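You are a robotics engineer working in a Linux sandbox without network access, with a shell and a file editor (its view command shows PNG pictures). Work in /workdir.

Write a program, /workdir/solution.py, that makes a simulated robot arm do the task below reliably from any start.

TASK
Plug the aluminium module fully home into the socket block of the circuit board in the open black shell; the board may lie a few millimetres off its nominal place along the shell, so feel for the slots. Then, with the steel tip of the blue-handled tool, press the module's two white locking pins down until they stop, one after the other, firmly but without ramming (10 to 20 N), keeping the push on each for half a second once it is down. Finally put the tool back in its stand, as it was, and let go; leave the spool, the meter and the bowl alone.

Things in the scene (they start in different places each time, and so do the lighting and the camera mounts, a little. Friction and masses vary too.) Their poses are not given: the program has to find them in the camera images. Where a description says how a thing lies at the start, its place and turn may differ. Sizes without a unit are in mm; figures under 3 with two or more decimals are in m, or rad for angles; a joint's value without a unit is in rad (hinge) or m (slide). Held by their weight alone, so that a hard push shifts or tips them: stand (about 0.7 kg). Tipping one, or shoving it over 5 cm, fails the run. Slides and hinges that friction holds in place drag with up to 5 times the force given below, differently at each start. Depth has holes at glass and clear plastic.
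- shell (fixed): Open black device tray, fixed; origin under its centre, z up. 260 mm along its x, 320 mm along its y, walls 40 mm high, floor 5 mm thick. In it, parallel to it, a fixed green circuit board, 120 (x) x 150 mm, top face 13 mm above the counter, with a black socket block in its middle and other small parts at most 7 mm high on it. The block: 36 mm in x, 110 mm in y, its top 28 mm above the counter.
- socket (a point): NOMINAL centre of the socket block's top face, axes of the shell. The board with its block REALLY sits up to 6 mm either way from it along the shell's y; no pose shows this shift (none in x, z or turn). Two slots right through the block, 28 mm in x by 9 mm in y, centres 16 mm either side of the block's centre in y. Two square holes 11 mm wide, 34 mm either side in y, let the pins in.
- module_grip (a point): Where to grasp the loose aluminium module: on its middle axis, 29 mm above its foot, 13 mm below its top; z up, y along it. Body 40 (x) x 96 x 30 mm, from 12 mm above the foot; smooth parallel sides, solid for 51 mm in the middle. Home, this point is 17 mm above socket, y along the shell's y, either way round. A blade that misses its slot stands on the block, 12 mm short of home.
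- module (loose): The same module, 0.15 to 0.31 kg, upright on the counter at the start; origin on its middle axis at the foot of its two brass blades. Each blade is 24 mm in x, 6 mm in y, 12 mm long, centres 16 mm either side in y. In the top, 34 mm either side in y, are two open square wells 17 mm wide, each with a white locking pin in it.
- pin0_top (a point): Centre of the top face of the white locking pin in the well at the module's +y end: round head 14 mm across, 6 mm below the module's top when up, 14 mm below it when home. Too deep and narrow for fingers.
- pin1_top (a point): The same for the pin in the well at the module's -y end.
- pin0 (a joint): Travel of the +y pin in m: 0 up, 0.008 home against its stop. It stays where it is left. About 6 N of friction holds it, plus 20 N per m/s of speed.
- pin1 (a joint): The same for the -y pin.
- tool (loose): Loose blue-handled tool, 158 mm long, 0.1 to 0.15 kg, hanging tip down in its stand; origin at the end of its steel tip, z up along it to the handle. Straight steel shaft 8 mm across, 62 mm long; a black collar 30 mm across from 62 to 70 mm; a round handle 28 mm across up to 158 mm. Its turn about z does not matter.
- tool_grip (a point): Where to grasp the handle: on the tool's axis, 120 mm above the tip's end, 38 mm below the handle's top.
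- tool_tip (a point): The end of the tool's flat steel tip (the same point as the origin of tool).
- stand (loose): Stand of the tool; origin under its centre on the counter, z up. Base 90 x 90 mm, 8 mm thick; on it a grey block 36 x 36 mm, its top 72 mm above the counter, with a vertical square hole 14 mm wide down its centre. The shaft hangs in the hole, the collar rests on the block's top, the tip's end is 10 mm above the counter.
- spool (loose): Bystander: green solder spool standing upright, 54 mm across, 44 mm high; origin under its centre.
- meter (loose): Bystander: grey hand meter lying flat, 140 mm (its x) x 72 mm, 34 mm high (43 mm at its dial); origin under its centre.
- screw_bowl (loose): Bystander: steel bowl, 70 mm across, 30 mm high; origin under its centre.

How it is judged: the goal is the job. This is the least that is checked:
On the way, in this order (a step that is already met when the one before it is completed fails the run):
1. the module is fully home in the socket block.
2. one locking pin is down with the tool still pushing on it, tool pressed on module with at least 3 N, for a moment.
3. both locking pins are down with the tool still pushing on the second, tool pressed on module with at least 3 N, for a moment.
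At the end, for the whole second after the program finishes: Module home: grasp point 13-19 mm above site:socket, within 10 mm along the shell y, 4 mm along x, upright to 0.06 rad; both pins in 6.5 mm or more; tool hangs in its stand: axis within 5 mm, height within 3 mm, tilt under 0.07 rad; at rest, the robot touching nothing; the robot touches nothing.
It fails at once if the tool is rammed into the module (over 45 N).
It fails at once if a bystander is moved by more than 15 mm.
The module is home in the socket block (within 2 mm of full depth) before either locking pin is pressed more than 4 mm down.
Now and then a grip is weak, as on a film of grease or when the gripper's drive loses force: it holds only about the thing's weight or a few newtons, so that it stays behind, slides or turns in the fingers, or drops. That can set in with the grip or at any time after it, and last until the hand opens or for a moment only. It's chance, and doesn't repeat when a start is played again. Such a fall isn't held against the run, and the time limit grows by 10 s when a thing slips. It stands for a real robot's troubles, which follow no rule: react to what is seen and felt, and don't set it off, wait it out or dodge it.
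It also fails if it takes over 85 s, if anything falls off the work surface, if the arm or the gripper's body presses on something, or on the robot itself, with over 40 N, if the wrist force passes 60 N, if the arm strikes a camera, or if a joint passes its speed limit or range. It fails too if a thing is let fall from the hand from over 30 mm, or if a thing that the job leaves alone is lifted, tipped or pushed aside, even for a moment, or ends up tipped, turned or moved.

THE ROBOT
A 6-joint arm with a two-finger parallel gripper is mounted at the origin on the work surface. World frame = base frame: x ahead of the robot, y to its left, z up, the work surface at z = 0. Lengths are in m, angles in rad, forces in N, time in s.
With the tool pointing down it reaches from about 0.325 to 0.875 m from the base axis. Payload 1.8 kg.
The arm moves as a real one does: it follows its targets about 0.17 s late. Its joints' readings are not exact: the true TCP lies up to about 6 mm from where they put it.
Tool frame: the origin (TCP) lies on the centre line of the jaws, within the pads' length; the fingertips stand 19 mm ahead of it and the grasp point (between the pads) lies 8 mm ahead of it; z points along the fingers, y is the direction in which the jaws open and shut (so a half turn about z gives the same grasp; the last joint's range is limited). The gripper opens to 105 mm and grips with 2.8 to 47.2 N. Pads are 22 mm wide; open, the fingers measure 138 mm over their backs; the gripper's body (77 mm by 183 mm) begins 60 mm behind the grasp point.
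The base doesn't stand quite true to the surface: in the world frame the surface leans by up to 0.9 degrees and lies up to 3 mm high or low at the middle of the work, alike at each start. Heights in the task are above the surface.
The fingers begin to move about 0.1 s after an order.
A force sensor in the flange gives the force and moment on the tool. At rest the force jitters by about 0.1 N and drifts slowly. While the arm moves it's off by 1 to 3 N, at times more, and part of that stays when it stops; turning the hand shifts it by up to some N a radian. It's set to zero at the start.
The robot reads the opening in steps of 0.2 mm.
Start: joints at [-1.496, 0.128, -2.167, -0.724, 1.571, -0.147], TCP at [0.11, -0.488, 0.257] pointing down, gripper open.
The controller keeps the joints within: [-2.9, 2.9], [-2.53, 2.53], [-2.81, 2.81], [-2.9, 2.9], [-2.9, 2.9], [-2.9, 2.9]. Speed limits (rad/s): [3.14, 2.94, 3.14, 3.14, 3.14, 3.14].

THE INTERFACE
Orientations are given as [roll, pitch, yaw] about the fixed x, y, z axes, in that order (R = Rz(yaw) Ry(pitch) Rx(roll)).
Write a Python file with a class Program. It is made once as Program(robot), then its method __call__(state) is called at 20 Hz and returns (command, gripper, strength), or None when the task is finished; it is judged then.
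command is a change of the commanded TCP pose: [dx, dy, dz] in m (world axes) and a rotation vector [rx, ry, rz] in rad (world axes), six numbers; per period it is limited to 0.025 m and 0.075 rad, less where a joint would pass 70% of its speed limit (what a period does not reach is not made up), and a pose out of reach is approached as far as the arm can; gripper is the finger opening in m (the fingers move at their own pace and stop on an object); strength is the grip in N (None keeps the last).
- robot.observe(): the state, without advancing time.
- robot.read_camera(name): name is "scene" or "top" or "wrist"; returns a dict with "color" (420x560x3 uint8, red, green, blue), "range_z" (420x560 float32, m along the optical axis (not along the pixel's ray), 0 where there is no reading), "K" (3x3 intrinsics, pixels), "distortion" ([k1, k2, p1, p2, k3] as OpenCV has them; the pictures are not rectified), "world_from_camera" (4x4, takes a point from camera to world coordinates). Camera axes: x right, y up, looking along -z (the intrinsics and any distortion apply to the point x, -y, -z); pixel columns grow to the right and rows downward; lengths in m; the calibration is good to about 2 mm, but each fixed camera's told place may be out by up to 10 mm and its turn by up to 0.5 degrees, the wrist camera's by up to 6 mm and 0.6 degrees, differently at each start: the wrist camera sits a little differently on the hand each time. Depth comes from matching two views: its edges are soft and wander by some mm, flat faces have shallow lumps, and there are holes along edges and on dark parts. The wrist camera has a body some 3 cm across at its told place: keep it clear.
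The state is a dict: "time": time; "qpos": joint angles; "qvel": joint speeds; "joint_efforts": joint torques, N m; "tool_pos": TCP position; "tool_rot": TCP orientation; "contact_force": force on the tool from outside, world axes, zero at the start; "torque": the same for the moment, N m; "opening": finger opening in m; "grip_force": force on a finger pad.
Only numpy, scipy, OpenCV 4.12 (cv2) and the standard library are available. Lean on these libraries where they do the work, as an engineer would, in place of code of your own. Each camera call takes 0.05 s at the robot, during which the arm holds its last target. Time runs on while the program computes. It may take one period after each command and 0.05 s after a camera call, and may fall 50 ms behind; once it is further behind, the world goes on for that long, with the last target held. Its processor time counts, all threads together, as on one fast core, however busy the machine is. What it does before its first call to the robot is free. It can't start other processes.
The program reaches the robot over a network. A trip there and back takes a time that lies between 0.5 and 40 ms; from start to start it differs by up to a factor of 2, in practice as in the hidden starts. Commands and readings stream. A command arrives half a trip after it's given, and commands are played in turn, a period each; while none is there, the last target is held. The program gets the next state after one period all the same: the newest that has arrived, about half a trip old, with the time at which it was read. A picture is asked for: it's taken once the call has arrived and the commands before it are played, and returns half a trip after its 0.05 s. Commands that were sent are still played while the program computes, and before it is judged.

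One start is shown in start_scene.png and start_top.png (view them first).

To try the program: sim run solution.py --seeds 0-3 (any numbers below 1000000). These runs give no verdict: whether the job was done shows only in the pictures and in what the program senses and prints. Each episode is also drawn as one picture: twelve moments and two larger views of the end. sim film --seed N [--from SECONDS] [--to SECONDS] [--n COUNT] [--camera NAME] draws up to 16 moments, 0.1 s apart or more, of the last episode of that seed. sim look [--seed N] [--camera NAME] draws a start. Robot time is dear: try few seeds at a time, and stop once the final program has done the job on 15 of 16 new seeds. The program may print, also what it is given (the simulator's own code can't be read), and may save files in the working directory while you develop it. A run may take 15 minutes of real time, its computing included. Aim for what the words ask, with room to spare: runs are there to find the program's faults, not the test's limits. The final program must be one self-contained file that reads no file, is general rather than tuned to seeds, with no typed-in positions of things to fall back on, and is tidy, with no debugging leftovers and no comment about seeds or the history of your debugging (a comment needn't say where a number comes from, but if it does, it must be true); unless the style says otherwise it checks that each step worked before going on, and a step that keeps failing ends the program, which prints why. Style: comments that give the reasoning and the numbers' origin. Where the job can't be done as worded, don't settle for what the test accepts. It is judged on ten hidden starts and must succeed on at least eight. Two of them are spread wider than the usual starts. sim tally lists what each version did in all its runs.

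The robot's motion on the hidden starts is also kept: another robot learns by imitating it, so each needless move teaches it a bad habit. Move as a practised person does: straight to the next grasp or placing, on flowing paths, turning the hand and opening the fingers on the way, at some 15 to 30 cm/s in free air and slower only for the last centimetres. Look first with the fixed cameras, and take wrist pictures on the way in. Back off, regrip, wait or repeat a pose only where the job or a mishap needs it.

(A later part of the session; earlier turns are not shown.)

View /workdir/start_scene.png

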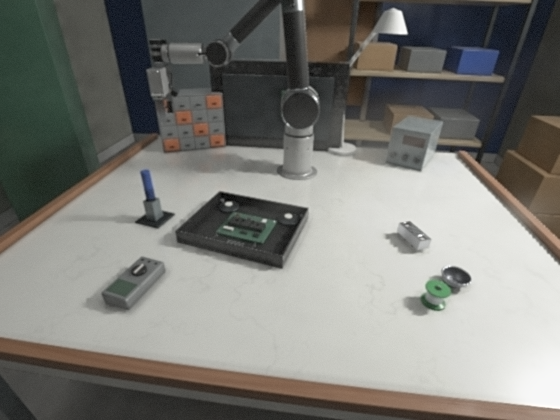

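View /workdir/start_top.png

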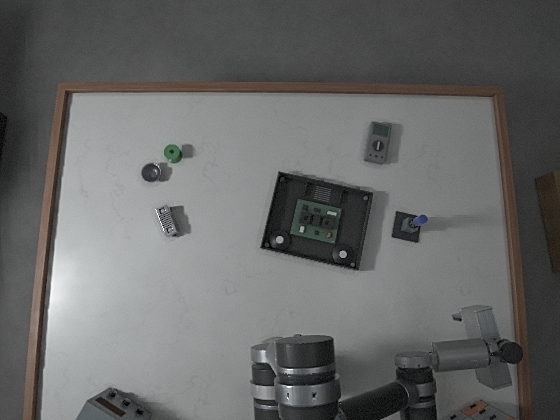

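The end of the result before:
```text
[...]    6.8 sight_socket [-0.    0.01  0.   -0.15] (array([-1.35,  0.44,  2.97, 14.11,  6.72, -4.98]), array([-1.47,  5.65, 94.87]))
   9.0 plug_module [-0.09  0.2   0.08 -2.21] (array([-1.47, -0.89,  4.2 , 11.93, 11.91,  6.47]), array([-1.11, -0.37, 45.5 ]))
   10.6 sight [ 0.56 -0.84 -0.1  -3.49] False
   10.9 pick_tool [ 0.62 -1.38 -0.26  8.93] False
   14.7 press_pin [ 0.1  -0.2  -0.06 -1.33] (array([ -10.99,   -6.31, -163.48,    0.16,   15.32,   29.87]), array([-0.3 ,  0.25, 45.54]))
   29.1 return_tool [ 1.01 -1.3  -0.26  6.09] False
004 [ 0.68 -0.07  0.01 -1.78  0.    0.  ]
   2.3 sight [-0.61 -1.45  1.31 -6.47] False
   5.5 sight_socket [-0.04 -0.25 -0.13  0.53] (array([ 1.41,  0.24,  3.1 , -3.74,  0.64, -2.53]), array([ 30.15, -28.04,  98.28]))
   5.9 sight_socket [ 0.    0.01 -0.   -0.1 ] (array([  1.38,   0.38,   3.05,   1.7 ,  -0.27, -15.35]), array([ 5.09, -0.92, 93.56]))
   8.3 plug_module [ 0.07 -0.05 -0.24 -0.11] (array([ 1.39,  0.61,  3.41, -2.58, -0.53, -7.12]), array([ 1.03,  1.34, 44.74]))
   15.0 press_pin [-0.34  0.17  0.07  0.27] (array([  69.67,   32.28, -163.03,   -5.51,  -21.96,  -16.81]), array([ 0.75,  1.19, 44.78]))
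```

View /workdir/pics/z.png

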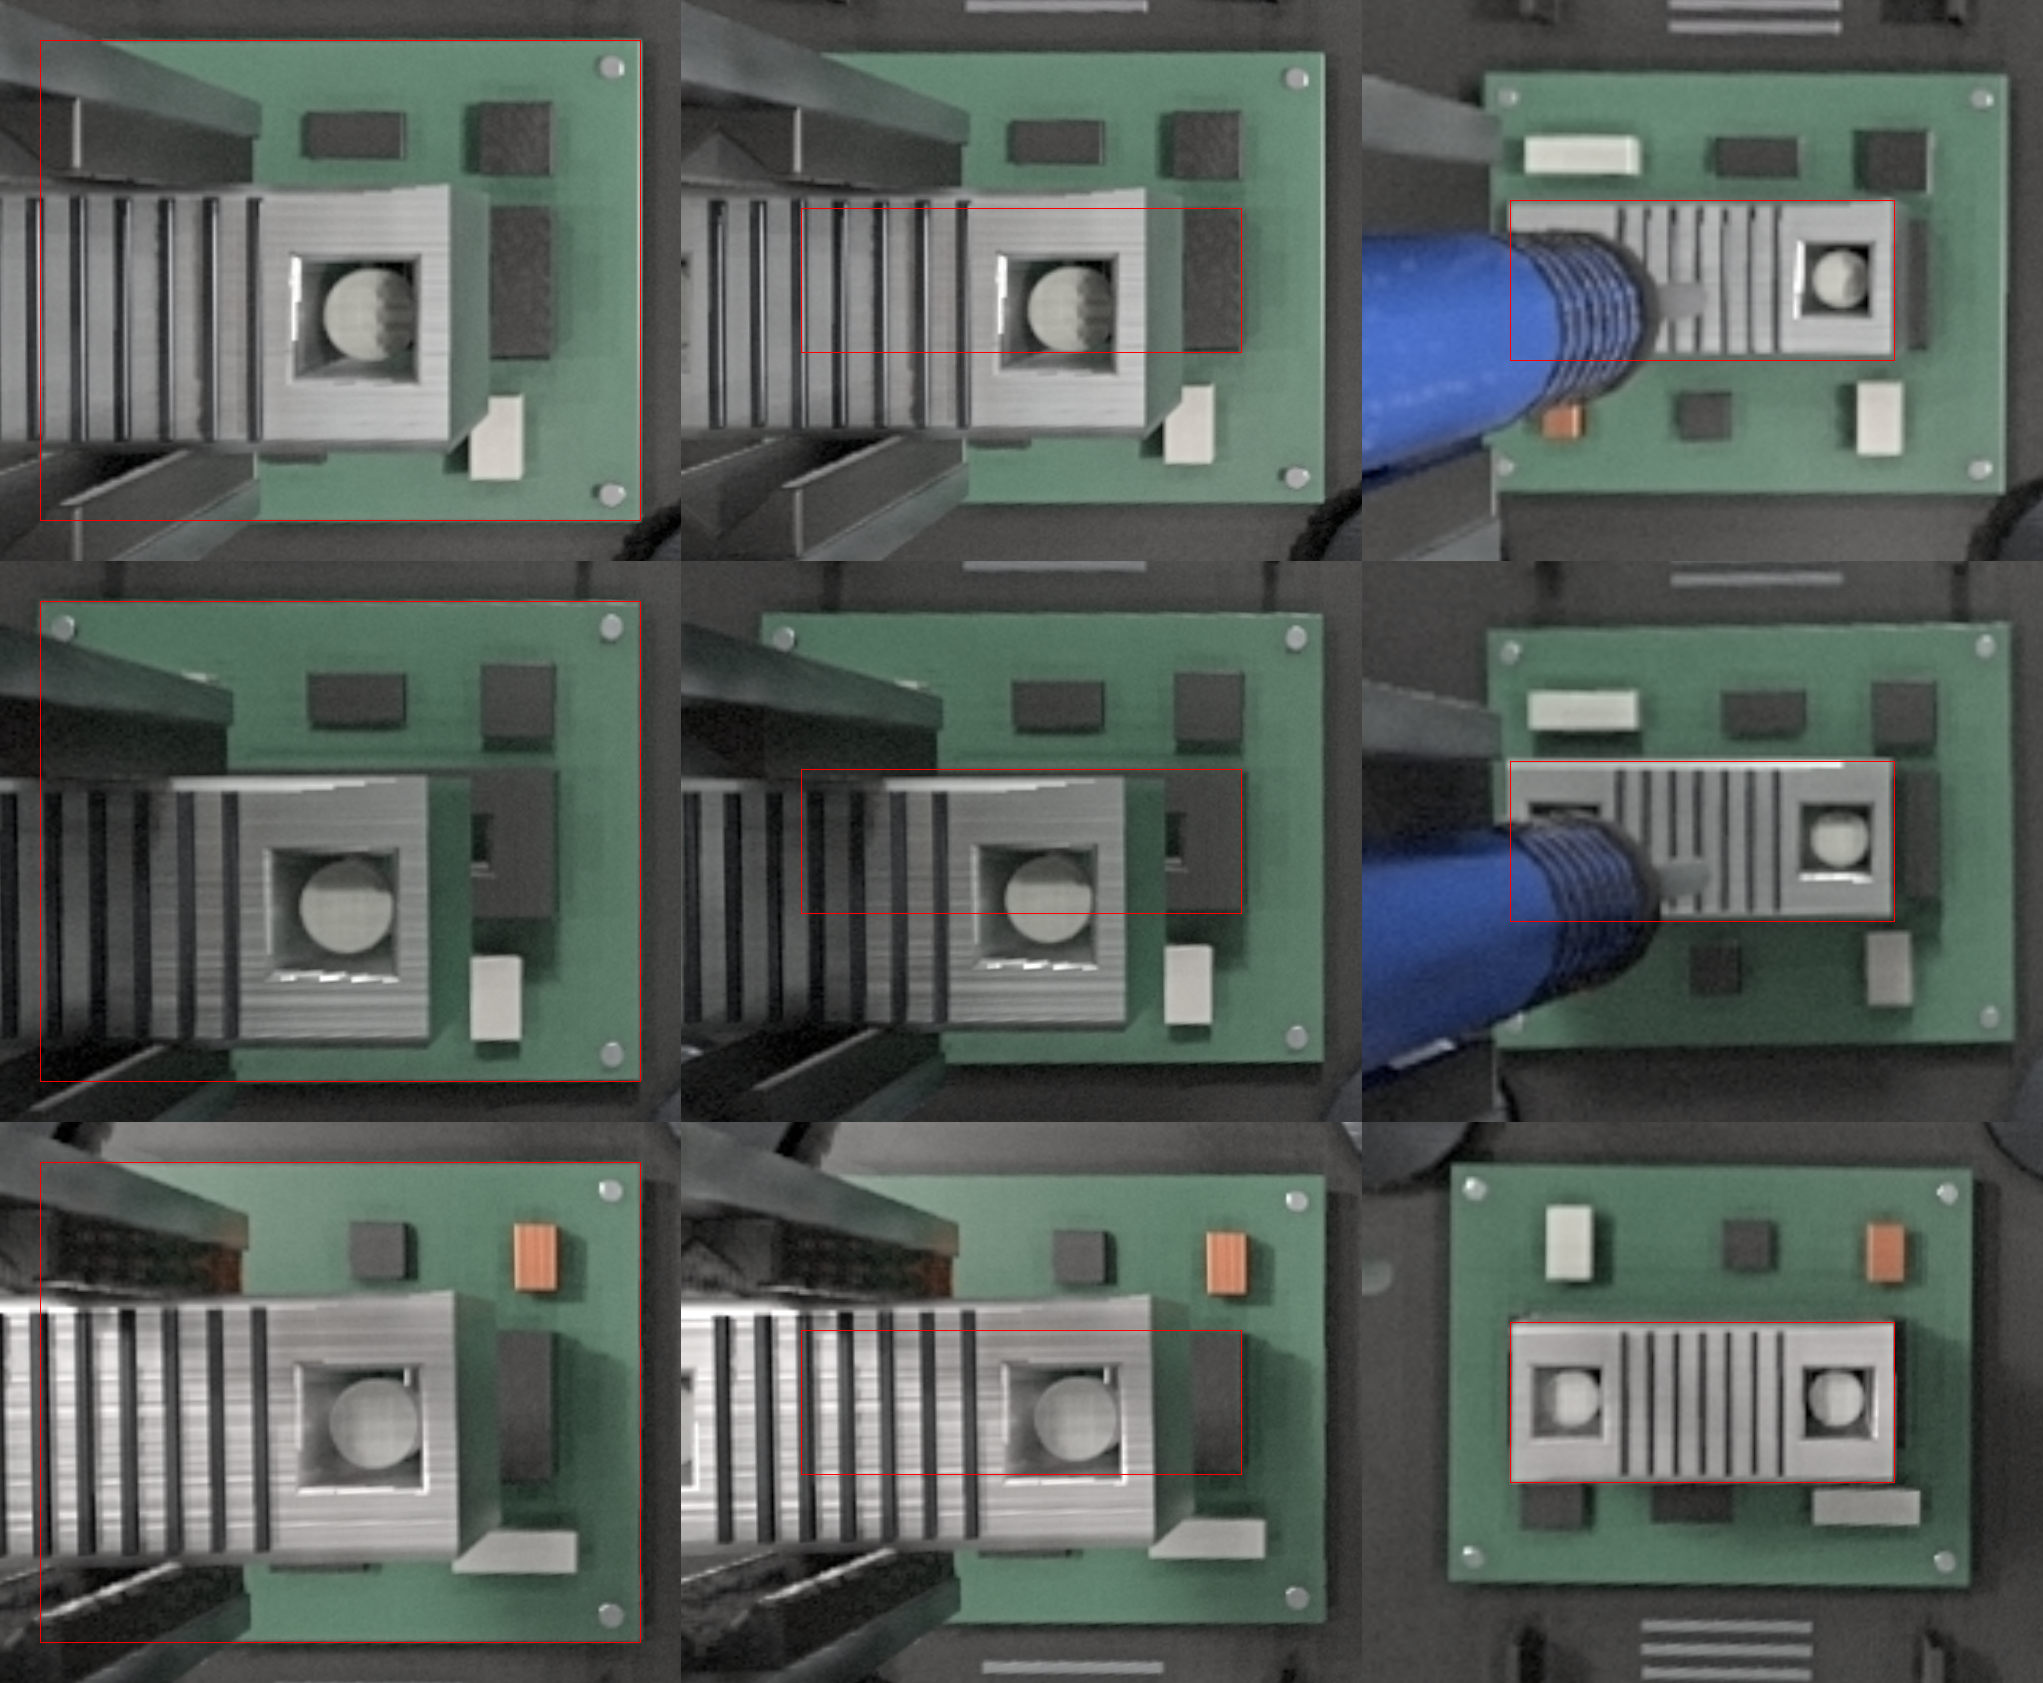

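```bash
cd /workdir; cat > dev/z4.py <<'E'
from m import *
from solution import *
import solution as S
np.set_printoptions(precision=2,suppress=True,linewidth=200)
rows=[];M=S.match
def mm(*a):
    global last;last=M(*a);return last
S.match=mm
for k in sys.argv[1:]:
    log,views=load(k)
    for i in (1,2):
        t,v,d=views[i];p=find_module(v,v.hand@d['in_hand'],rise=.02,max_turn=0);print(k,'depth-rib',(inv(p)@last[0])[0,3]*1e3,last[1],'pre-grasp - rib',(views[1][2]['in_hand']-inv(v.hand)@p)[:3,3]*1e3)
    im=v.flatten(v.color,p,(.055,.025),.000125)[...,::-1].copy()
    for x in(48,42.5,25.5,-25.5,-42.5,-48):im[::4,int(440+x*8)]=(0,0,255)
    rows.append(im)
while len(rows)%2:rows.append(im*0)
cv2.imwrite('pics/z.png',np.vstack([np.hstack(rows[i:i+2]) for i in range(0,len(rows),2)]))
E
python3 dev/z4.py 000 001 002 003 004 005 006
```

View /workdir/pics/z.png

```text
000 depth-rib 1.429267813889681 0.8020296 pre-grasp - rib [-0.04 -0.57 -0.03]
000 depth-rib 1.1934640844506461 0.8224213 pre-grasp - rib [-0.07 -0.49  0.01]
001 depth-rib 0.7365900706252075 0.82493275 pre-grasp - rib [-1.1   0.5   1.03]
001 depth-rib 0.7588532694254857 0.83591604 pre-grasp - rib [-1.09  0.69  1.05]
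002 depth-rib 1.2464812610976095 0.8199781 pre-grasp - rib [0.84 0.42 0.72]
002 depth-rib 1.2906785821531903 0.8383359 pre-grasp - rib [0.82 0.31 0.68]
003 depth-rib 1.4043130384299718 0.7933749 pre-grasp - rib [ 0.39 -1.64 -0.25]
003 depth-rib 1.2241532623933349 0.8070267 pre-grasp - rib [ 0.42 -1.73 -0.18]
004 depth-rib 0.7166805132627838 0.8396664 pre-grasp - rib [-0.67  0.14  0.56]
004 depth-rib 0.9080326837152541 0.8343309 pre-grasp - rib [-0.64 -0.    0.62]
005 depth-rib 1.9167805379934206 0.80634403 pre-grasp - rib [ 2.02  0.72 -0.13]
005 depth-rib 1.948467984298874 0.80884445 pre-grasp - rib [ 2.06  0.61 -0.01]
006 depth-rib 1.384328430902082 0.8281874 pre-grasp - rib [1.09 0.36 0.72]
006 depth-rib 1.3133289151563698 0.8354516 pre-grasp - rib [1.12 0.26 0.76]
```

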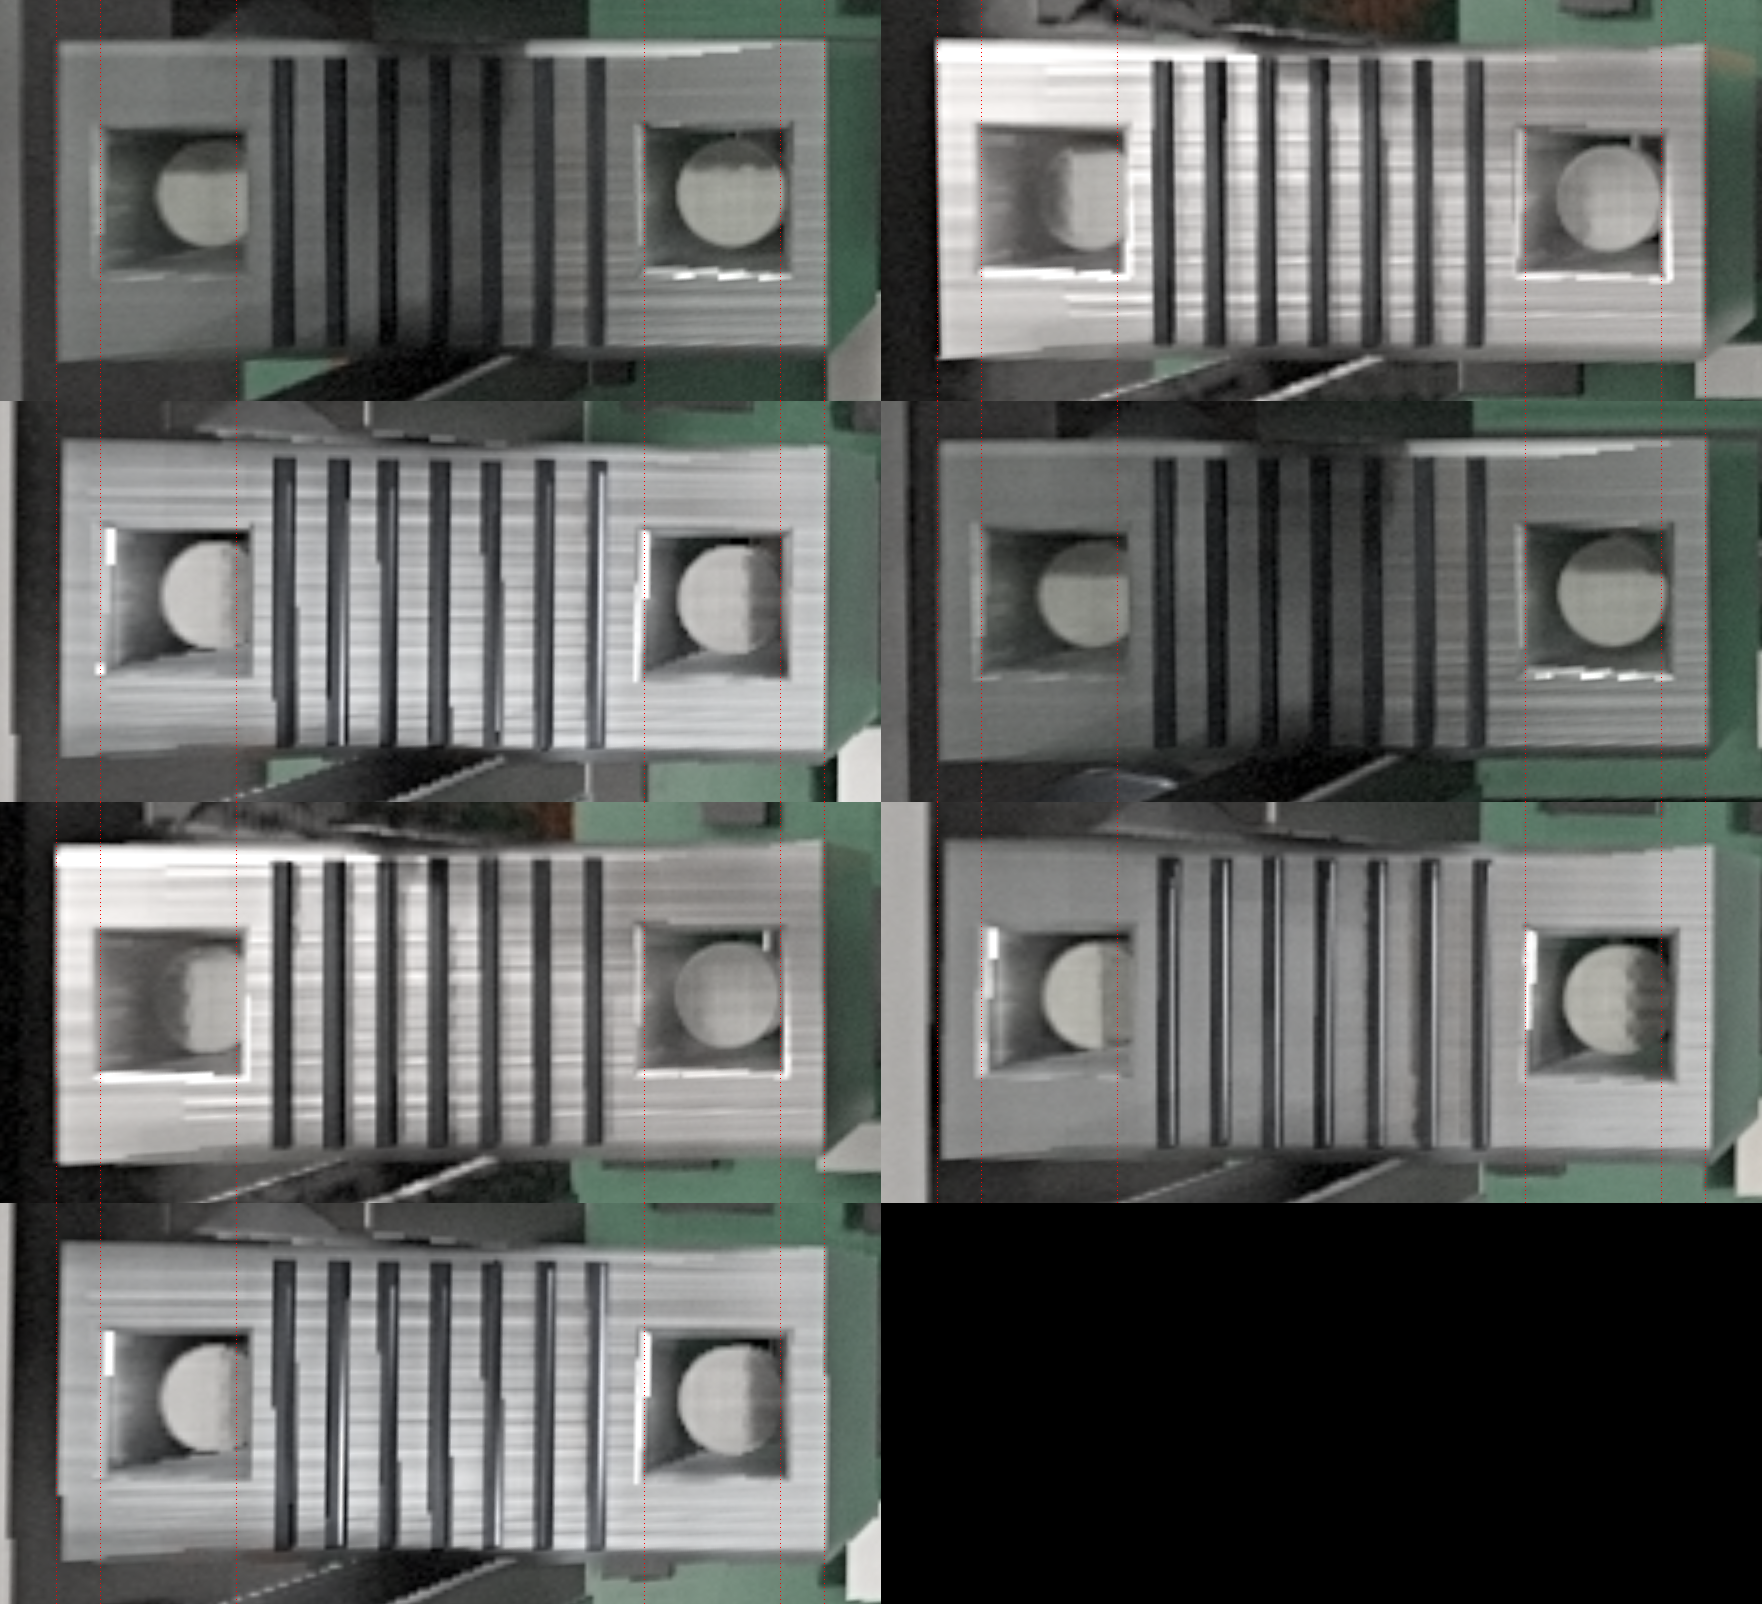

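```bash
cd /workdir; cat > dev/ed.py <<'E'
class Ed:
    def __init__(s):s.s=open('/workdir/solution.py').read()
    def rep(s,a,b):
        assert s.s.count(a)==1,(s.s.count(a),a);s.s=s.s.replace(a,b)
    def between(s,a,b,new):
        i=s.s.index(a);j=s.s.index(b,i);s.s=s.s[:i]+new+s.s[j:]
    def save(s):open('/workdir/solution.py','w').write(s.s)
E
python3 - <<'E'
import sys;sys.path.insert(0,'dev');from ed import Ed
e=Ed()
e.between('RIB_PITCH =','PIN_UP,','')
e.between('def face_evidence','def outline','''def match_face(view, pose, shape, slack, turns=(0.0,), band=2.5 * MM):
    """match() for a face on the xy plane of `pose`, by its outline in the depth picture.

    The top `band` of every wall that faces the camera passes for face too, while the far edges
    are true. Matching half a band lower shares that error evenly, so that it cancels.
    """
    height = view.cloud(pose)[..., 2]
    known = view.valid & ~grow(view.valid & (height > 2 * band), 2)
    evidence = np.where(height > -band, 1, -1) * known
    pose, fit = match(view, evidence, pose @ frame(z=-band / 2), shape, slack, turns)
    return pose @ frame(z=band / 2), fit


''')
e.between('''    """The module's top face near''','    points = view.cloud(guess)[::2','''    """The module's top face near `guess`, or None: first its plane, then its outline and wells."""
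''')
e.between('    evidence = face_evidence(view, guess @ plane)','def find_board','''    pose, fit = match_face(view, guess @ plane, MODULE_STENCIL, slack,
                           np.arange(-max_turn, max_turn + 0.01, 0.035))
    return pose if fit > 0.5 else None      # measured: 0.8 in full view


''')
e.rep('''    pose = guess @ frame(z=top)
    pose, fit = match(view, face_evidence(view, pose), pose, HANDLE_STENCIL, slack)''','''    pose, fit = match_face(view, guess @ frame(z=top), HANDLE_STENCIL, slack)''')
e.between('    pose, fit = match(view, face_evidence(view, plate','    return pose @ frame(z=STAND','''    pose, fit = match_face(view, plate, PLATE_STENCIL, 15 * MM, turns, PLATE_TOP / 2)
''')
e.rep('''        self.goal[2] -= self.sink * PERIOD
''','''        if self.sink:
            self.goal[2] -= self.sink * PERIOD
            self.hold_line()
''')
e.rep('''    def run(self, leave''','''    def hold_line(self):
        """The base joint sticks up to 1 mm off its target (measured), which is most of a slot's
        play. Once a glide has arrived, steer that out, unless something pushes sideways."""
        if self.clock > self.arrival and np.linalg.norm(self.force[:2]) < TOUCH / 2:
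            sideways = np.array([-self.aim[1], self.aim[0]]) / np.linalg.norm(self.aim)
            self.goal[:2] += sideways * (sideways @ (self.aim - self.hand[:2, 3])) * 2.0 * PERIOD

    def run(self, leave''')
e.rep('''        return self.add(change, delay, duration, pace, bow)
''','''        glide = self.add(change, delay, duration, pace, bow)
        self.aim, self.arrival = target[:2], glide.end + LAG
        return glide

    def draw_out(self, z):
        """Lift out of a hole. Measured: the shoulder is the last joint to break loose, which even
        at the gentle pace swings the hand 4 mm towards the base. Aiming outwards halves that."""
        outwards = self.goal[:2] / np.linalg.norm(self.goal[:2])
        self.add(np.r_[2.5 * MM * outwards, 0, 0, 0, 0], 0, 0.3, GENTLE)
        return self.lift_to(z, GENTLE)
''')
e.rep('FEEL_SPEED = 0.015 ','LAG = 0.25                      # measured, from a command to the reading that shows it\nFEEL_SPEED = 0.015 ')
e.rep('''        yield from arm.wait(0.3)
        self.sight_socket()
''','')
e.rep('arm.lift_to(arm.goal[2] + SHAFT + 18 * MM, GENTLE)','arm.draw_out(arm.goal[2] + SHAFT + 18 * MM)')
e.rep('arm.lift_to(rim()[2, 3] + 10 * MM, GENTLE)','arm.draw_out(rim()[2, 3] + 10 * MM)')
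e.rep('''        # The arm gives by 1 mm or more under the pin's drag, so this leaves it just short.
        yield from arm.feel_down(stop - MM, MAX_PRESS)''','''        # The arm gives under the push: a target 2 mm past the stop makes 7 to 15 N (measured).
        yield from arm.feel_down(stop - 2 * MM, MAX_PRESS)''')
e.rep('self.feel_for_slots()','self.feel_for_slots(home + BLADE)')
e.rep('def feel_for_slots(self):','def feel_for_slots(self, mouth):')
e.between('        yield from arm.wait(0.25)\n        centre','        raise Mishap("the slots','''        yield from arm.wait(LAG)
        centre = arm.goal[:2].copy()
        for spot in ((3, 0), (-6, 0), (6, 0), (4, 3), (-4, 3), (-4, -3), (4, -3)):
            target = centre + self.board[:2, :2] @ spot * MM
            while (gap := np.linalg.norm(target - arm.goal[:2])) > 0.3 * MM:
                if arm.force[2] < TOUCH / 2:
                    arm.aim = arm.hand[:2, 3].copy()
                    arm.goal[:2] = arm.aim
                    if (yield from arm.feel_down(mouth - 6 * MM, 1.5 * TOUCH)):
                        return
                yield from arm.lean(1.5 * TOUCH, (target - arm.goal[:2]) / gap * 0.006)
''')
e.save()
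E
python3 - <<'E'
s=open('/workdir/dev/log.py').read()
s=s.replace("            b=s.board","""            w=[(round(l['st']['time'],2),round(l['st']['grip_force']),round(l['st']['opening']*1e3,1)) for l in s.log if l['held'] and l['st']['grip_force']<40]
            if w:print('WEAK',len(w),w[:4],w[-1])
            b=s.board""").replace("names=names))","names=names,held=a.held_width))")
open('/workdir/dev/log.py','w').write(s)
E
sim run dev/log.py --seeds 3-10 | grep -v drawn
```

```text
seed 3: ran (29.02 s, 0.16 s of it while the program computed)
  peaks (forces smoothed over 0.04 s; joint_speed as a share of its limit): {'wrist_N': 18.95, 'joint_speed': 0.27}
  printed:
      8.7 s  seated [-1.8487 -0.7565  0.0659] [-0.0081  0.0027]
     17.7 s  Pin down: drag 6.9 N, held with 15.6 N, peak 15.7 N. 0.4
     21.5 s  Pin down: drag 11.9 N, held with 15.5 N, peak 15.9 N. 0.3
     23.5 s  stand [-0.5741 -0.8784  0.    ]
     27.6 s  handle [ 1.184   1.4541 -0.1239]
     27.6 s  The module is home, both pins are down and the tool is back in its stand.
    /workdir/data/r007_13567.pkl cpu [0.25 0.05 0.03 0.03 0.03 0.03]
seed 4: ran (39.47 s, 0.14 s of it while the program computed)
  peaks (forces smoothed over 0.04 s; joint_speed as a share of its limit): {'wrist_N': 24.4, 'joint_speed': 0.27}
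  printed:
      9.1 s  The blades stand on the block; feeling for the slots.
     18.3 s  seated [-0.9373  2.7015 -0.0389] [ 0.0003 -0.0122]
     28.0 s  Pin down: drag 12.4 N, held with 16.4 N, peak 16.5 N. 1.0
     32.1 s  Pin down: drag 12.0 N, held with 15.4 N, peak 15.7 N. 0.8
     34.0 s  stand [ 0.451  -0.0707  0.    ]
     38.0 s  handle [-0.2885 -0.7365  0.1052]
     38.0 s  The module is home, both pins are down and the tool is back in its stand.
    /workdir/data/r010_13569.pkl cpu [0.25 0.04 0.04 0.03 0.03 0.02]
seed 5: ran (30.34 s, 0.17 s of it while the program computed)
  peaks (forces smoothed over 0.04 s; joint_speed as a share of its limit): {'wrist_N': 19.23, 'joint_speed': 0.29}
  printed:
      9.6 s  seated [0.6162 1.3361 0.0292] [-0.0009 -0.007 ]
     18.9 s  Pin down: drag 12.4 N, held with 16.2 N, peak 16.4 N. 1.1
     23.1 s  Pin down: drag 12.5 N, held with 16.6 N, peak 16.9 N. 1.0
     24.9 s  stand [-0.4789  0.4162  0.    ]
     28.9 s  handle [ 0.371  -1.5179  0.0961]
     28.9 s  The module is home, both pins are down and the tool is back in its stand.
    /workdir/data/r009_13570.pkl cpu [0.24 0.04 0.04 0.03 0.03 0.03]
seed 6: ran (30.5 s, 0.16 s of it while the program computed)
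  peaks (forces smoothed over 0.04 s; joint_speed as a share of its limit): {'wrist_N': 17.88, 'joint_speed': 0.31}
  printed:
      8.5 s  seated [ 0.6735 -1.3213  0.1353] [-0.0042  0.0098]
     18.4 s  Pin down: drag 12.2 N, held with 15.9 N, peak 15.9 N. 0.3
     22.8 s  Pin down: drag 12.3 N, held with 15.7 N, peak 15.7 N. 0.5
     25.1 s  stand [-0.983  -0.8121  0.    ]
     29.1 s  handle [ 1.1274  1.3759 -0.1189]
     29.1 s  The module is home, both pins are down and the tool is back in its stand.
    /workdir/data/r008_13571.pkl cpu [0.24 0.04 0.03 0.03 0.03 0.02]
seed 7: ran (32.61 s, 0.16 s of it while the program computed)
  peaks (forces smoothed over 0.04 s; joint_speed as a share of its limit): {'wrist_N': 18.28, 'joint_speed': 0.33}
  printed:
     10.0 s  seated [ 0.9229  0.8974 -0.2417] [-0.0023 -0.006 ]
     20.3 s  Pin down: drag 12.7 N, held with 16.5 N, peak 16.5 N. 1.2
     24.9 s  Pin down: drag 11.8 N, held with 15.8 N, peak 16.0 N. 1.0
     27.1 s  stand [0.1292 0.1088 0.    ]
     31.2 s  handle [-0.1525 -2.0728  0.0417]
     31.2 s  The module is home, both pins are down and the tool is back in its stand.
    /workdir/data/r011_15137.pkl cpu [0.24 0.04 0.03 0.03 0.03 0.03]
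seed 8: ran (31.14 s, 0.16 s of it while the program computed)
  peaks (forces smoothed over 0.04 s; joint_speed as a share of its limit): {'wrist_N': 19.23, 'joint_speed': 0.36}
  printed:
      4.5 s  Mishap in plugging the module in: it slipped out of the fingers.
     11.9 s  seated [ 0.257   0.2736 -0.3088] [-0.0044  0.006 ]
     20.3 s  Pin down: drag 12.5 N, held with 16.1 N, peak 16.5 N. 0.6
     24.1 s  Pin down: drag 12.3 N, held with 16.3 N, peak 16.3 N. 0.7
     25.8 s  stand [-1.7191 -1.1131  0.    ]
     29.8 s  handle [ 0.6257  1.4456 -0.2561]
     29.8 s  The module is home, both pins are down and the tool is back in its stand.
    WEAK 9 [(4.07, 21, 39.8), (4.12, 17, 40.0), (4.17, 17, 40.0), (4.22, 17, 40.0)] (4.47, 0, 36.0)
    /workdir/data/r014_15259.pkl cpu [0.24 0.04 0.03 0.03 0.03 0.03]
seed 9: ran (31.86 s, 0.13 s of it while the program computed)
  peaks (forces smoothed over 0.04 s; joint_speed as a share of its limit): {'wrist_N': 17.68, 'joint_speed': 0.28}
  printed:
      9.4 s  seated [ 0.2908 -0.1229 -0.0898] [-0.0065  0.0079]
     19.6 s  Pin down: drag 12.7 N, held with 16.3 N, peak 16.3 N. 0.7
     24.4 s  Pin down: drag 12.3 N, held with 16.0 N, peak 16.2 N. 0.7
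     26.4 s  stand [-0.6361 -0.2971  0.    ]
     30.4 s  handle [ 1.2569  1.2735 -0.1682]
     30.4 s  The module is home, both pins are down and the tool is back in its stand.
    /workdir/data/r012_15278.pkl cpu [0.21 0.04 0.03 0.03 0.03 0.02]
seed 10: ran (28.72 s, 0.12 s of it while the program computed)
  peaks (forces smoothed over 0.04 s; joint_speed as a share of its limit): {'wrist_N': 18.86, 'joint_speed': 0.27}
  printed:
      7.2 s  The blades stand on the block; feeling for the slots.
      8.8 s  seated [-0.9416 -0.1947  0.1555] [0.0044 0.0114]
     17.2 s  Pin down: drag 6.9 N, held with 15.8 N, peak 16.2 N. 1.0
     21.6 s  Pin down: drag 12.3 N, held with 16.5 N, peak 16.5 N. 1.5
     23.2 s  stand [-0.2875 -0.2698  0.    ]
     27.3 s  handle [ 1.4867  1.5673 -0.1889]
     27.3 s  The module is home, both pins are down and the tool is back in its stand.
    /workdir/data/r013_15902.pkl cpu [0.19 0.05 0.03 0.03 0.03 0.03]
8 run
```

```bash
cd /workdir; python3 dev/p.py 010 7.6 11.5 2;echo; python3 dev/p.py 010 11.5 18.2 6; echo; python3 dev/p.py 013 5.7 8.6 2; python3 dev/p.py 014 3.6 4.9
cat > dev/e.py <<'E'
from m import *
from solution import *
np.set_printoptions(precision=1,suppress=True,linewidth=200)
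for k in sys.argv[1:]:
    log,views=load(k);d=[d for t,v,d in views if 'plug_module' in t][0];b,ih=d['board'],d['in_hand'];o=[]
    for h in (6,3,0,-3):
        l=next(l for l in log if 'plug_module' in l['names'] and np.hypot(*(l['hand']-b)[:2,3])<.02 and (inv(b)@l['hand']@ih)[2,3]<HOME_TOP+BLADE+h*MM+.0005)
        o.append((inv(b)@l['hand']@ih@frame(z=-.042))[:2,3]*1e3)
    print(k,'r',np.hypot(*b[:2,3]).round(2),'yaw',coords(b)[3].round(2),*o,'in hand',coords(ih)[[0,1,2,4]]*1e3)
E
python3 dev/e.py 00{3..9} 01{0..4}
```

```text
7.63 plug_module/run [580.9 -60.1  99.3] [574.5  -3.4  98.4] [-1.1  1.5 -2.6] 39.8 44.9
7.73 enter/feel_down [581.6 -67.1  98.5] [577.  -27.  100.5] [ 0.  -0.7  0.5] 39.8 44.9
7.92 enter/feel_down [584.7 -67.   96.3] [580.3 -55.5 103.2] [-0.3  0.9 -0.2] 39.8 44.9
8.03 enter/feel_down [588.9 -64.8  92.3] [581.5 -61.2 101.7] [-0.8  0.8  0.2] 39.8 44.9
8.12 enter/feel_down [589.8 -64.4  86.7] [583.8 -64.1  98.6] [-0.6  0.1 -0.1] 39.8 44.9
8.22 enter/feel_down [589.8 -64.4  80.5] [586.7 -65.2  93.9] [0.1 1.  0.4] 39.8 44.9
8.32 enter/feel_down [589.8 -64.4  75.1] [587.2 -65.6  86.8] [-0.7  1.3 -0.6] 39.8 44.9
8.43 enter/feel_down [589.8 -64.   71.5] [588.3 -65.9  81.2] [-1.2  0.9 -0.1] 39.8 44.9
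8.53 enter/feel_down [589.8 -63.7  69.4] [588.8 -66.1  76. ] [-0.9  0.5 -0.7] 39.8 44.9
8.62 enter/feel_down [589.9 -63.3  67.9] [589.1 -66.1  71.8] [-0.4  0.5 -0.4] 39.8 44.9
8.72 enter/feel_down [589.9 -63.   66.4] [589.4 -66.1  69.4] [-0.5  0.7 -0.2] 39.8 44.9
8.82 enter/feel_down [589.9 -62.8  64.9] [590.  -64.8  68.1] [-0.4  0.5 -0.2] 39.8 44.9
8.93 enter/feel_down [589.9 -62.9  63.4] [590.3 -63.7  67. ] [-0.   0.2  0.3] 39.8 44.9
9.03 enter/feel_down [589.9 -63.1  61.9] [590.4 -63.1  65.5] [-0.2  0.5 -0.1] 39.8 44.9
9.12 feel_for_slots/wait [589.9 -63.1  63.8] [591.2 -63.   64.8] [-1.3  0.3  7.9] 39.8 45.0
9.22 feel_for_slots/wait [589.9 -63.1  63.8] [592.1 -63.2  64.7] [-2.3  0.8 13.2] 39.8 45.0
9.32 feel_for_slots/lean [589.8 -63.4  64. ] [592.1 -63.2  64.7] [-2.4  1.  12. ] 39.8 45.0
9.43 feel_for_slots/lean [589.7 -64.   64.3] [592.1 -63.2  64.7] [-2.3  1.2 12. ] 39.8 45.0
9.53 feel_for_slots/lean [589.6 -64.6  64.6] [592.2 -63.2  64.7] [-2.3  0.8 11.9] 39.8 45.0
9.62 feel_for_slots/lean [589.5 -65.2  64.9] [592.1 -63.2  64.7] [-2.5  1.1 12. ] 39.8 45.0
9.72 feel_for_slots/lean [589.4 -65.8  65.2] [592.1 -63.2  64.7] [-2.5  1.1 11.4] 39.8 45.0
9.82 feel_for_slots/lean [589.5 -65.2  65.4] [592.1 -63.2  64.7] [-2.2  0.7 11.8] 39.8 45.0
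9.93 feel_for_slots/lean [589.6 -64.6  65.7] [592.1 -63.2  64.7] [-2.3  1.2 11.9] 39.8 45.0
10.03 feel_for_slots/lean [589.7 -64.   66. ] [592.1 -63.2  64.7] [-2.5  1.  12.1] 39.8 45.0
10.12 feel_for_slots/lean [589.8 -63.4  66.3] [592.2 -63.2  64.7] [-2.4  1.  11.9] 39.8 45.0
10.22 feel_for_slots/lean [589.9 -62.9  66.6] [592.2 -63.2  64.7] [-2.4  0.7 11.5] 39.8 45.0
10.32 feel_for_slots/lean [590.  -62.3  66.9] [592.1 -63.2  64.7] [-2.2  0.8 11.6] 39.8 45.0
10.43 feel_for_slots/lean [590.2 -61.7  67.2] [592.1 -63.2  64.7] [-2.1  1.1 11.5] 39.8 45.0
10.53 feel_for_slots/lean [590.3 -61.1  67.5] [592.1 -63.2  64.7] [-2.4  0.8 11.6] 39.8 45.0
10.62 feel_for_slots/lean [590.4 -60.5  67.7] [592.2 -62.9  64.8] [-0.5 -2.3 11.2] 39.8 45.0
10.72 feel_for_slots/lean [590.5 -59.9  67.8] [592.3 -62.3  64.9] [-0.5 -1.3  5.8] 39.8 45.0
10.82 feel_for_slots/lean [590.6 -59.3  67.9] [591.9 -61.5  64.9] [ 0.4 -1.2  5.9] 39.8 45.0
10.93 feel_for_slots/feel_down [591.3 -60.5  67.1] [591.3 -60.5  65. ] [0.3 0.  1.5] 39.8 44.9
11.03 feel_for_slots/feel_down [591.3 -60.6  65.6] [590.9 -59.6  65.4] [-0.1  0.5 -0.1] 39.8 44.9
11.12 feel_for_slots/feel_down [591.2 -60.8  64.1] [591.  -59.5  65.8] [ 0.1  0.  -0.2] 39.8 44.9
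11.22 feel_for_slots/feel_down [591.2 -61.   62.6] [591.  -59.5  65.8] [-0.1  0.2 -0. ] 39.8 44.9
11.32 feel_for_slots/feel_down [591.2 -61.2  61.1] [591.  -59.5  65.8] [-0.   0.1 -0.1] 39.8 44.9
11.43 feel_for_slots/feel_down [591.2 -61.4  59.6] [591.7 -59.6  65.6] [-0.1  0.4  0.2] 39.8 44.9

11.53 feel_for_slots/lean [591.1 -60.4  64.1] [593.1 -59.8  64.9] [-2.2  0.6 11.4] 39.8 45.0
11.82 feel_for_slots/lean [591.  -58.6  65.8] [594.5 -60.1  64.8] [-3.8  1.2 17.4] 39.8 45.0
12.12 feel_for_slots/lean [590.8 -58.   66.2] [593.7 -59.9  65. ] [0.8 0.5 3.4] 39.8 45.0
12.43 feel_for_slots/feel_down [593.3 -60.   61.7] [592.8 -59.2  65.2] [ 0.   0.7 -0.2] 39.8 44.9
12.72 feel_for_slots/lean [592.9 -60.9  64.8] [594.6 -59.4  64.8] [-4.8  1.9 22.7] 39.8 45.0
13.03 feel_for_slots/lean [592.1 -62.5  66.6] [594.7 -59.5  64.9] [1.7 0.3 8.2] 39.8 45.0
13.32 feel_for_slots/feel_down [593.6 -59.2  65. ] [593.6 -59.2  65.1] [-0.2  0.4  0.3] 39.8 44.9
13.62 feel_for_slots/feel_down [593.6 -59.2  60.5] [593.7 -59.3  65.6] [ 0.1  0.6 -0.1] 39.8 44.9
13.93 feel_for_slots/lean [592.9 -60.8  65.6] [595.  -59.5  64.8] [-4.7  1.8 23.9] 39.8 45.0
14.22 feel_for_slots/lean [592.1 -62.4  66.9] [594.6 -59.4  64.9] [1.7 0.1 6.3] 39.8 45.0
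14.53 feel_for_slots/feel_down [593.7 -59.9  63.8] [593.4 -61.7  65.6] [0.2 0.7 0.1] 39.8 44.9
14.82 feel_for_slots/feel_down [593.8 -59.   59.3] [593.3 -61.7  65.1] [0.3 0.1 0.2] 39.8 44.9
15.12 feel_for_slots/lean [592.9 -60.7  66.5] [594.9 -62.   64.7] [-5.5  1.6 26.2] 39.8 45.0
15.43 feel_for_slots/lean [592.1 -62.4  67. ] [593.8 -61.8  64.9] [1.  0.3 4.7] 39.8 45.0
15.72 feel_for_slots/feel_down [593.2 -61.7  63.2] [593.4 -61.7  65.7] [-0.1  0.   0.1] 39.8 44.9
16.02 feel_for_slots/lean [593.1 -62.   63.9] [593.6 -61.8  64.9] [-1.8  0.1  8.7] 39.8 45.0
16.32 feel_for_slots/lean [592.1 -63.6  66.5] [595.1 -62.1  64.7] [-4.8  1.6 23. ] 39.8 45.0
16.62 feel_for_slots/lean [591.2 -65.1  66.7] [593.9 -61.8  64.9] [ 1.2 -0.1  2.2] 39.8 44.9
16.93 feel_for_slots/feel_down [592.7 -61.5  62.8] [591.6 -63.4  65. ] [-0.   0.4  0. ] 39.8 44.9
17.23 set_down/feel_down [592.8 -60.5  58.3] [591.  -63.4  62.9] [-0.2 -1.2 -0. ] 39.8 44.9
17.52 set_down/feel_down [592.8 -60.1  53.8] [590.9 -63.2  56. ] [-2.5 -6.8  1.5] 39.8 44.9
17.82 plug_module/release [592.8 -60.1  52.5] [592.1 -63.5  53.1] [ -7.2 -10.4  12. ] 39.8 44.9
18.12 plug_module/wait [592.8 -60.1  59.3] [592.4 -60.5  51.7] [0.5 0.3 2.5] 68.5 0.0

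5.73 plug_module/run [570.   11.8 101.2] [545.2 -32.7 102.1] [ 3.9 -1.4 -1.9] 39.8 45.0
5.83 enter/feel_down [572.5  17.2 100.4] [555.5 -11.1 102. ] [ 0.5 -0.5  0. ] 39.8 45.0
6.02 enter/feel_down [569.9  16.7  98.2] [567.3  12.1 101.5] [-0.   1.   0.3] 39.8 45.0
6.12 enter/feel_down [567.3  15.4  94.4] [569.7  15.5 100.5] [ 0.1  0.1 -0. ] 39.8 45.0
6.22 enter/feel_down [567.3  15.4  88.9] [569.2  16.3  98. ] [-0.6 -0.1  0.2] 39.8 45.0
6.32 enter/feel_down [567.3  15.4  82.3] [570.   16.4  96.3] [ 0.3 -0.2 -0.2] 39.8 45.0
6.42 enter/feel_down [567.3  15.3  76. ] [569.8  16.6  92.2] [-0.1 -0.   0.1] 39.8 45.0
6.52 enter/feel_down [567.3  15.   71.2] [568.2  16.8  84.7] [-0.  -0.1  0.1] 39.8 45.0
6.62 enter/feel_down [567.3  14.7  68.1] [567.3  16.9  77.4] [-0.4  0.2  0. ] 39.8 45.0
6.72 enter/feel_down [567.3  14.4  66.3] [566.8  17.   71.5] [-0.1 -0.   0.3] 39.8 45.0
6.82 enter/feel_down [567.3  14.1  64.8] [566.6  17.   67.8] [-0.   0.2 -0. ] 39.8 45.0
6.92 enter/feel_down [567.3  13.8  63.3] [566.8  16.9  65.9] [0.3 0.2 0.1] 39.8 45.0
7.02 enter/feel_down [567.3  13.6  61.8] [567.   15.7  64.7] [-0.2  0.2  0.4] 39.8 45.0
7.12 enter/feel_down [567.3  13.7  60.3] [567.1  14.6  63.4] [-0.2 -0.4  0.3] 39.8 45.0
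7.22 feel_for_slots/wait [567.3  13.9  61. ] [567.3  14.1  62. ] [-1.2  0.4  6.3] 39.8 45.0
7.32 feel_for_slots/wait [567.3  13.9  61. ] [568.2  13.9  61.8] [ 1.8 -0.1  7.9] 39.8 45.0
7.42 feel_for_slots/wait [567.3  13.9  61. ] [567.5  14.2  60.4] [-0.2  1.8 -0.1] 39.8 45.0
7.52 feel_for_slots/feel_down [567.6  14.2  59.5] [567.6  14.2  60.4] [0.1 1.8 0.9] 39.8 45.0
7.62 feel_for_slots/feel_down [567.6  14.2  58. ] [567.6  14.2  60.4] [0.3 1.8 0.5] 39.8 45.0
7.72 feel_for_slots/feel_down [567.6  14.2  56.5] [567.3  14.2  59.6] [0.7 1.8 1. ] 39.8 45.0
7.82 set_down/feel_down [567.6  14.2  55. ] [566.4  14.3  57.3] [0.8 2.7 0.7] 39.8 45.0
7.92 set_down/feel_down [567.6  14.2  53.5] [565.6  14.4  54.8] [1.9 3.  1.6] 39.8 45.0
8.02 set_down/feel_down [567.6  14.2  52. ] [565.7  14.4  53.4] [0.3 3.5 0.8] 39.8 45.0
8.12 set_down/feel_down [567.6  14.2  50.5] [565.8  14.4  52.1] [0.1 3.9 1.2] 39.8 45.0
8.22 set_down/lean [567.6  14.2  49.6] [565.9  14.4  50.7] [-0.2  3.6  1. ] 39.8 45.0
8.32 plug_module/release [567.6  14.2  49.6] [566.5  14.5  50.2] [-2.9  8.2 14.5] 39.8 45.0
8.42 plug_module/release [567.6  14.2  49.6] [567.   14.1  50.1] [ 0.9 -1.6  3.4] 40.4 0.1
8.52 plug_module/wait [567.6  14.2  50.5] [566.4  13.8  48.7] [ 0.4 -0.3  2.5] 54.5 0.0
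3.62 pick_module/grasp [ 445.9 -263.1   37. ] [ 444.8 -263.6   39. ] [ 9.   3.4 -0.2] 72.0 0.0
3.67 pick_module/grasp [ 445.9 -263.1   37. ] [ 444.8 -263.6   38.8] [9.2 3.5 0.1] 70.6 0.0
3.72 pick_module/grasp [ 445.9 -263.1   37. ] [ 445.  -263.7   38.8] [8.9 3.1 0.2] 64.3 0.0
3.77 pick_module/grasp [ 445.9 -263.1   37. ] [ 445.2 -263.5   38.8] [9.1 3.2 0. ] 55.9 0.0
3.82 pick_module/grasp [ 445.9 -263.1   37. ] [ 445.4 -263.2   38.7] [9.4 3.5 0.1] 46.6 0.0
3.87 pick_module/grasp [ 445.9 -263.1   37. ] [ 445.4 -263.1   38.6] [9.2 3.6 1.2] 39.8 45.0
3.92 plug_module/run [ 445.5 -263.1   38.7] [ 445.5 -263.1   38.6] [8.6 4.2 3.4] 39.8 45.0
3.97 plug_module/run [ 445.5 -263.1   39.2] [ 445.6 -263.1   38.6] [8.2 4.  5.4] 39.8 45.0
4.02 plug_module/run [ 445.5 -263.1   40.5] [ 445.7 -263.1   38.6] [8.5 4.4 6.6] 39.8 45.0
4.07 plug_module/run [ 445.5 -263.1   42.9] [ 445.6 -263.1   38.5] [9.1 3.8 1.7] 39.8 21.1
4.12 plug_module/run [ 445.5 -263.1   46.5] [ 445.6 -263.1   38.5] [9.8 3.  1.4] 40.0 17.0
4.17 plug_module/run [ 445.5 -263.1   51.3] [ 445.6 -263.1   38.5] [9.5 3.1 1.2] 40.0 16.6
4.22 plug_module/run [ 445.5 -263.1   57.2] [ 445.6 -263.1   38.5] [9.3 3.6 0.4] 40.0 16.5
4.27 plug_module/run [ 445.5 -263.1   63.9] [ 445.1 -262.7   38.5] [ 9.5  3.2 -2.1] 40.0 16.5
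4.32 plug_module/run [ 445.5 -263.1   71. ] [ 444.5 -262.3   39.8] [ 9.2  3.4 -2.5] 40.0 16.5
4.37 plug_module/run [ 445.5 -263.    78.1] [ 444.7 -262.5   43.7] [ 8.4  4.3 -2.8] 39.8 16.5
4.42 plug_module/run [ 445.6 -262.1   84.7] [ 445.5 -263.2   49.9] [ 9.1  3.7 -2. ] 39.8 16.5
4.47 plug_module/run [ 445.7 -260.    90.5] [ 446.3 -264.    57.1] [ 8.7  2.8 -1.2] 36.0 0.0
4.52 recover_module/release [ 445.7 -260.    90.5] [ 447.1 -264.7   64.8] [ 8.9  3.3 -0.2] 17.1 0.0
4.57 recover_module/release [ 445.7 -260.    90.5] [ 447.6 -265.1   72.4] [ 9.2  2.9 -0. ] 6.0 0.0
4.62 recover_module/release [ 445.7 -260.    90.5] [ 448.4 -264.9   79.8] [9.5 3.9 0.7] 2.0 0.0
4.67 recover_module/release [ 445.7 -260.    90.5] [ 449.4 -264.8   86.3] [9.2 4.3 1.3] 2.6 0.0
4.72 recover_module/release [ 445.7 -260.    90.5] [ 450.1 -264.5   90.6] [9.1 3.4 0.4] 9.0 0.0
4.77 recover_module/release [ 445.7 -260.    90.5] [ 450.  -264.    92.3] [9.2 3.8 0.3] 17.5 0.0
4.82 settle/run [ 445.7 -260.    90.7] [ 449.  -263.    91.8] [9.3 4.1 0.1] 26.5 0.0
4.87 settle/run [ 445.7 -260.    92.1] [ 447.9 -262.1   90.8] [9.1 3.6 0.3] 36.0 0.0
003 r 0.66 yaw 1.78 [-0.   2.3] [-0.2  2.1] [-0.6  1.8] [-0.7  1.3] in hand [-1.3  0.4  3.   4.7]
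004 r 0.68 yaw -1.78 [1.2 0.1] [1.2 0.6] [1.2 0.7] [1.2 0.5] in hand [ 1.4  0.3  3.  -0.3]
005 r 0.56 yaw 1.61 [1.4 2.1] [1.2 0.9] [ 1. -0.] [ 0.3 -0.9] in hand [-2.7  0.3  2.7  2.9]
006 r 0.62 yaw 1.39 [ 0.4 -0.6] [ 0.4 -1.1] [ 0.4 -1.2] [ 0.3 -0.9] in hand [-0.6 -0.   2.7 10.1]
007 r 0.56 yaw 1.61 [2.  1.4] [1.8 0.7] [1.  0.2] [-0.6  0.6] in hand [-1.3  0.4  2.7  3. ]
008 r 0.67 yaw 1.52 [-0.2  0.9] [-0.2  0.6] [-0.1 -0.5] [-0.1 -0.2] in hand [-0.1  0.3  3.3  4.6]
009 r 0.53 yaw -1.67 [-0.3 -0.6] [0.4 0.1] [0.5 0.4] [0.5 0.3] in hand [-0.5  0.1  3.5  3.2]
010 r 0.59 yaw -1.75 [ 2.  -0.3] [0.5 0.2] [-1.5  0.5] [-1.1  1. ] in hand [1.2 0.6 3.7 7.3]
011 r 0.64 yaw -1.68 [-0.3 -0.3] [-0.3  0.1] [1.  0.3] [1.  0.1] in hand [ 0.4  0.6  2.9 10.5]
012 r 0.7 yaw 1.7 [0.2 0.2] [0.3 0. ] [0.3 0.1] [0.4 0.2] in hand [-0.8  0.3  3.   3.2]
013 r 0.57 yaw 1.42 [1.6 0.9] [0.9 0.5] [-1. -0.] [-1.  -0.3] in hand [-0.3  0.5  2.3  5.6]
014 r 0.48 yaw 1.7 [0.5 1. ] [0.4 0.6] [0.3 0.2] [0.3 0.4] in hand [-1.3  0.1  4.2 -0.6]
```

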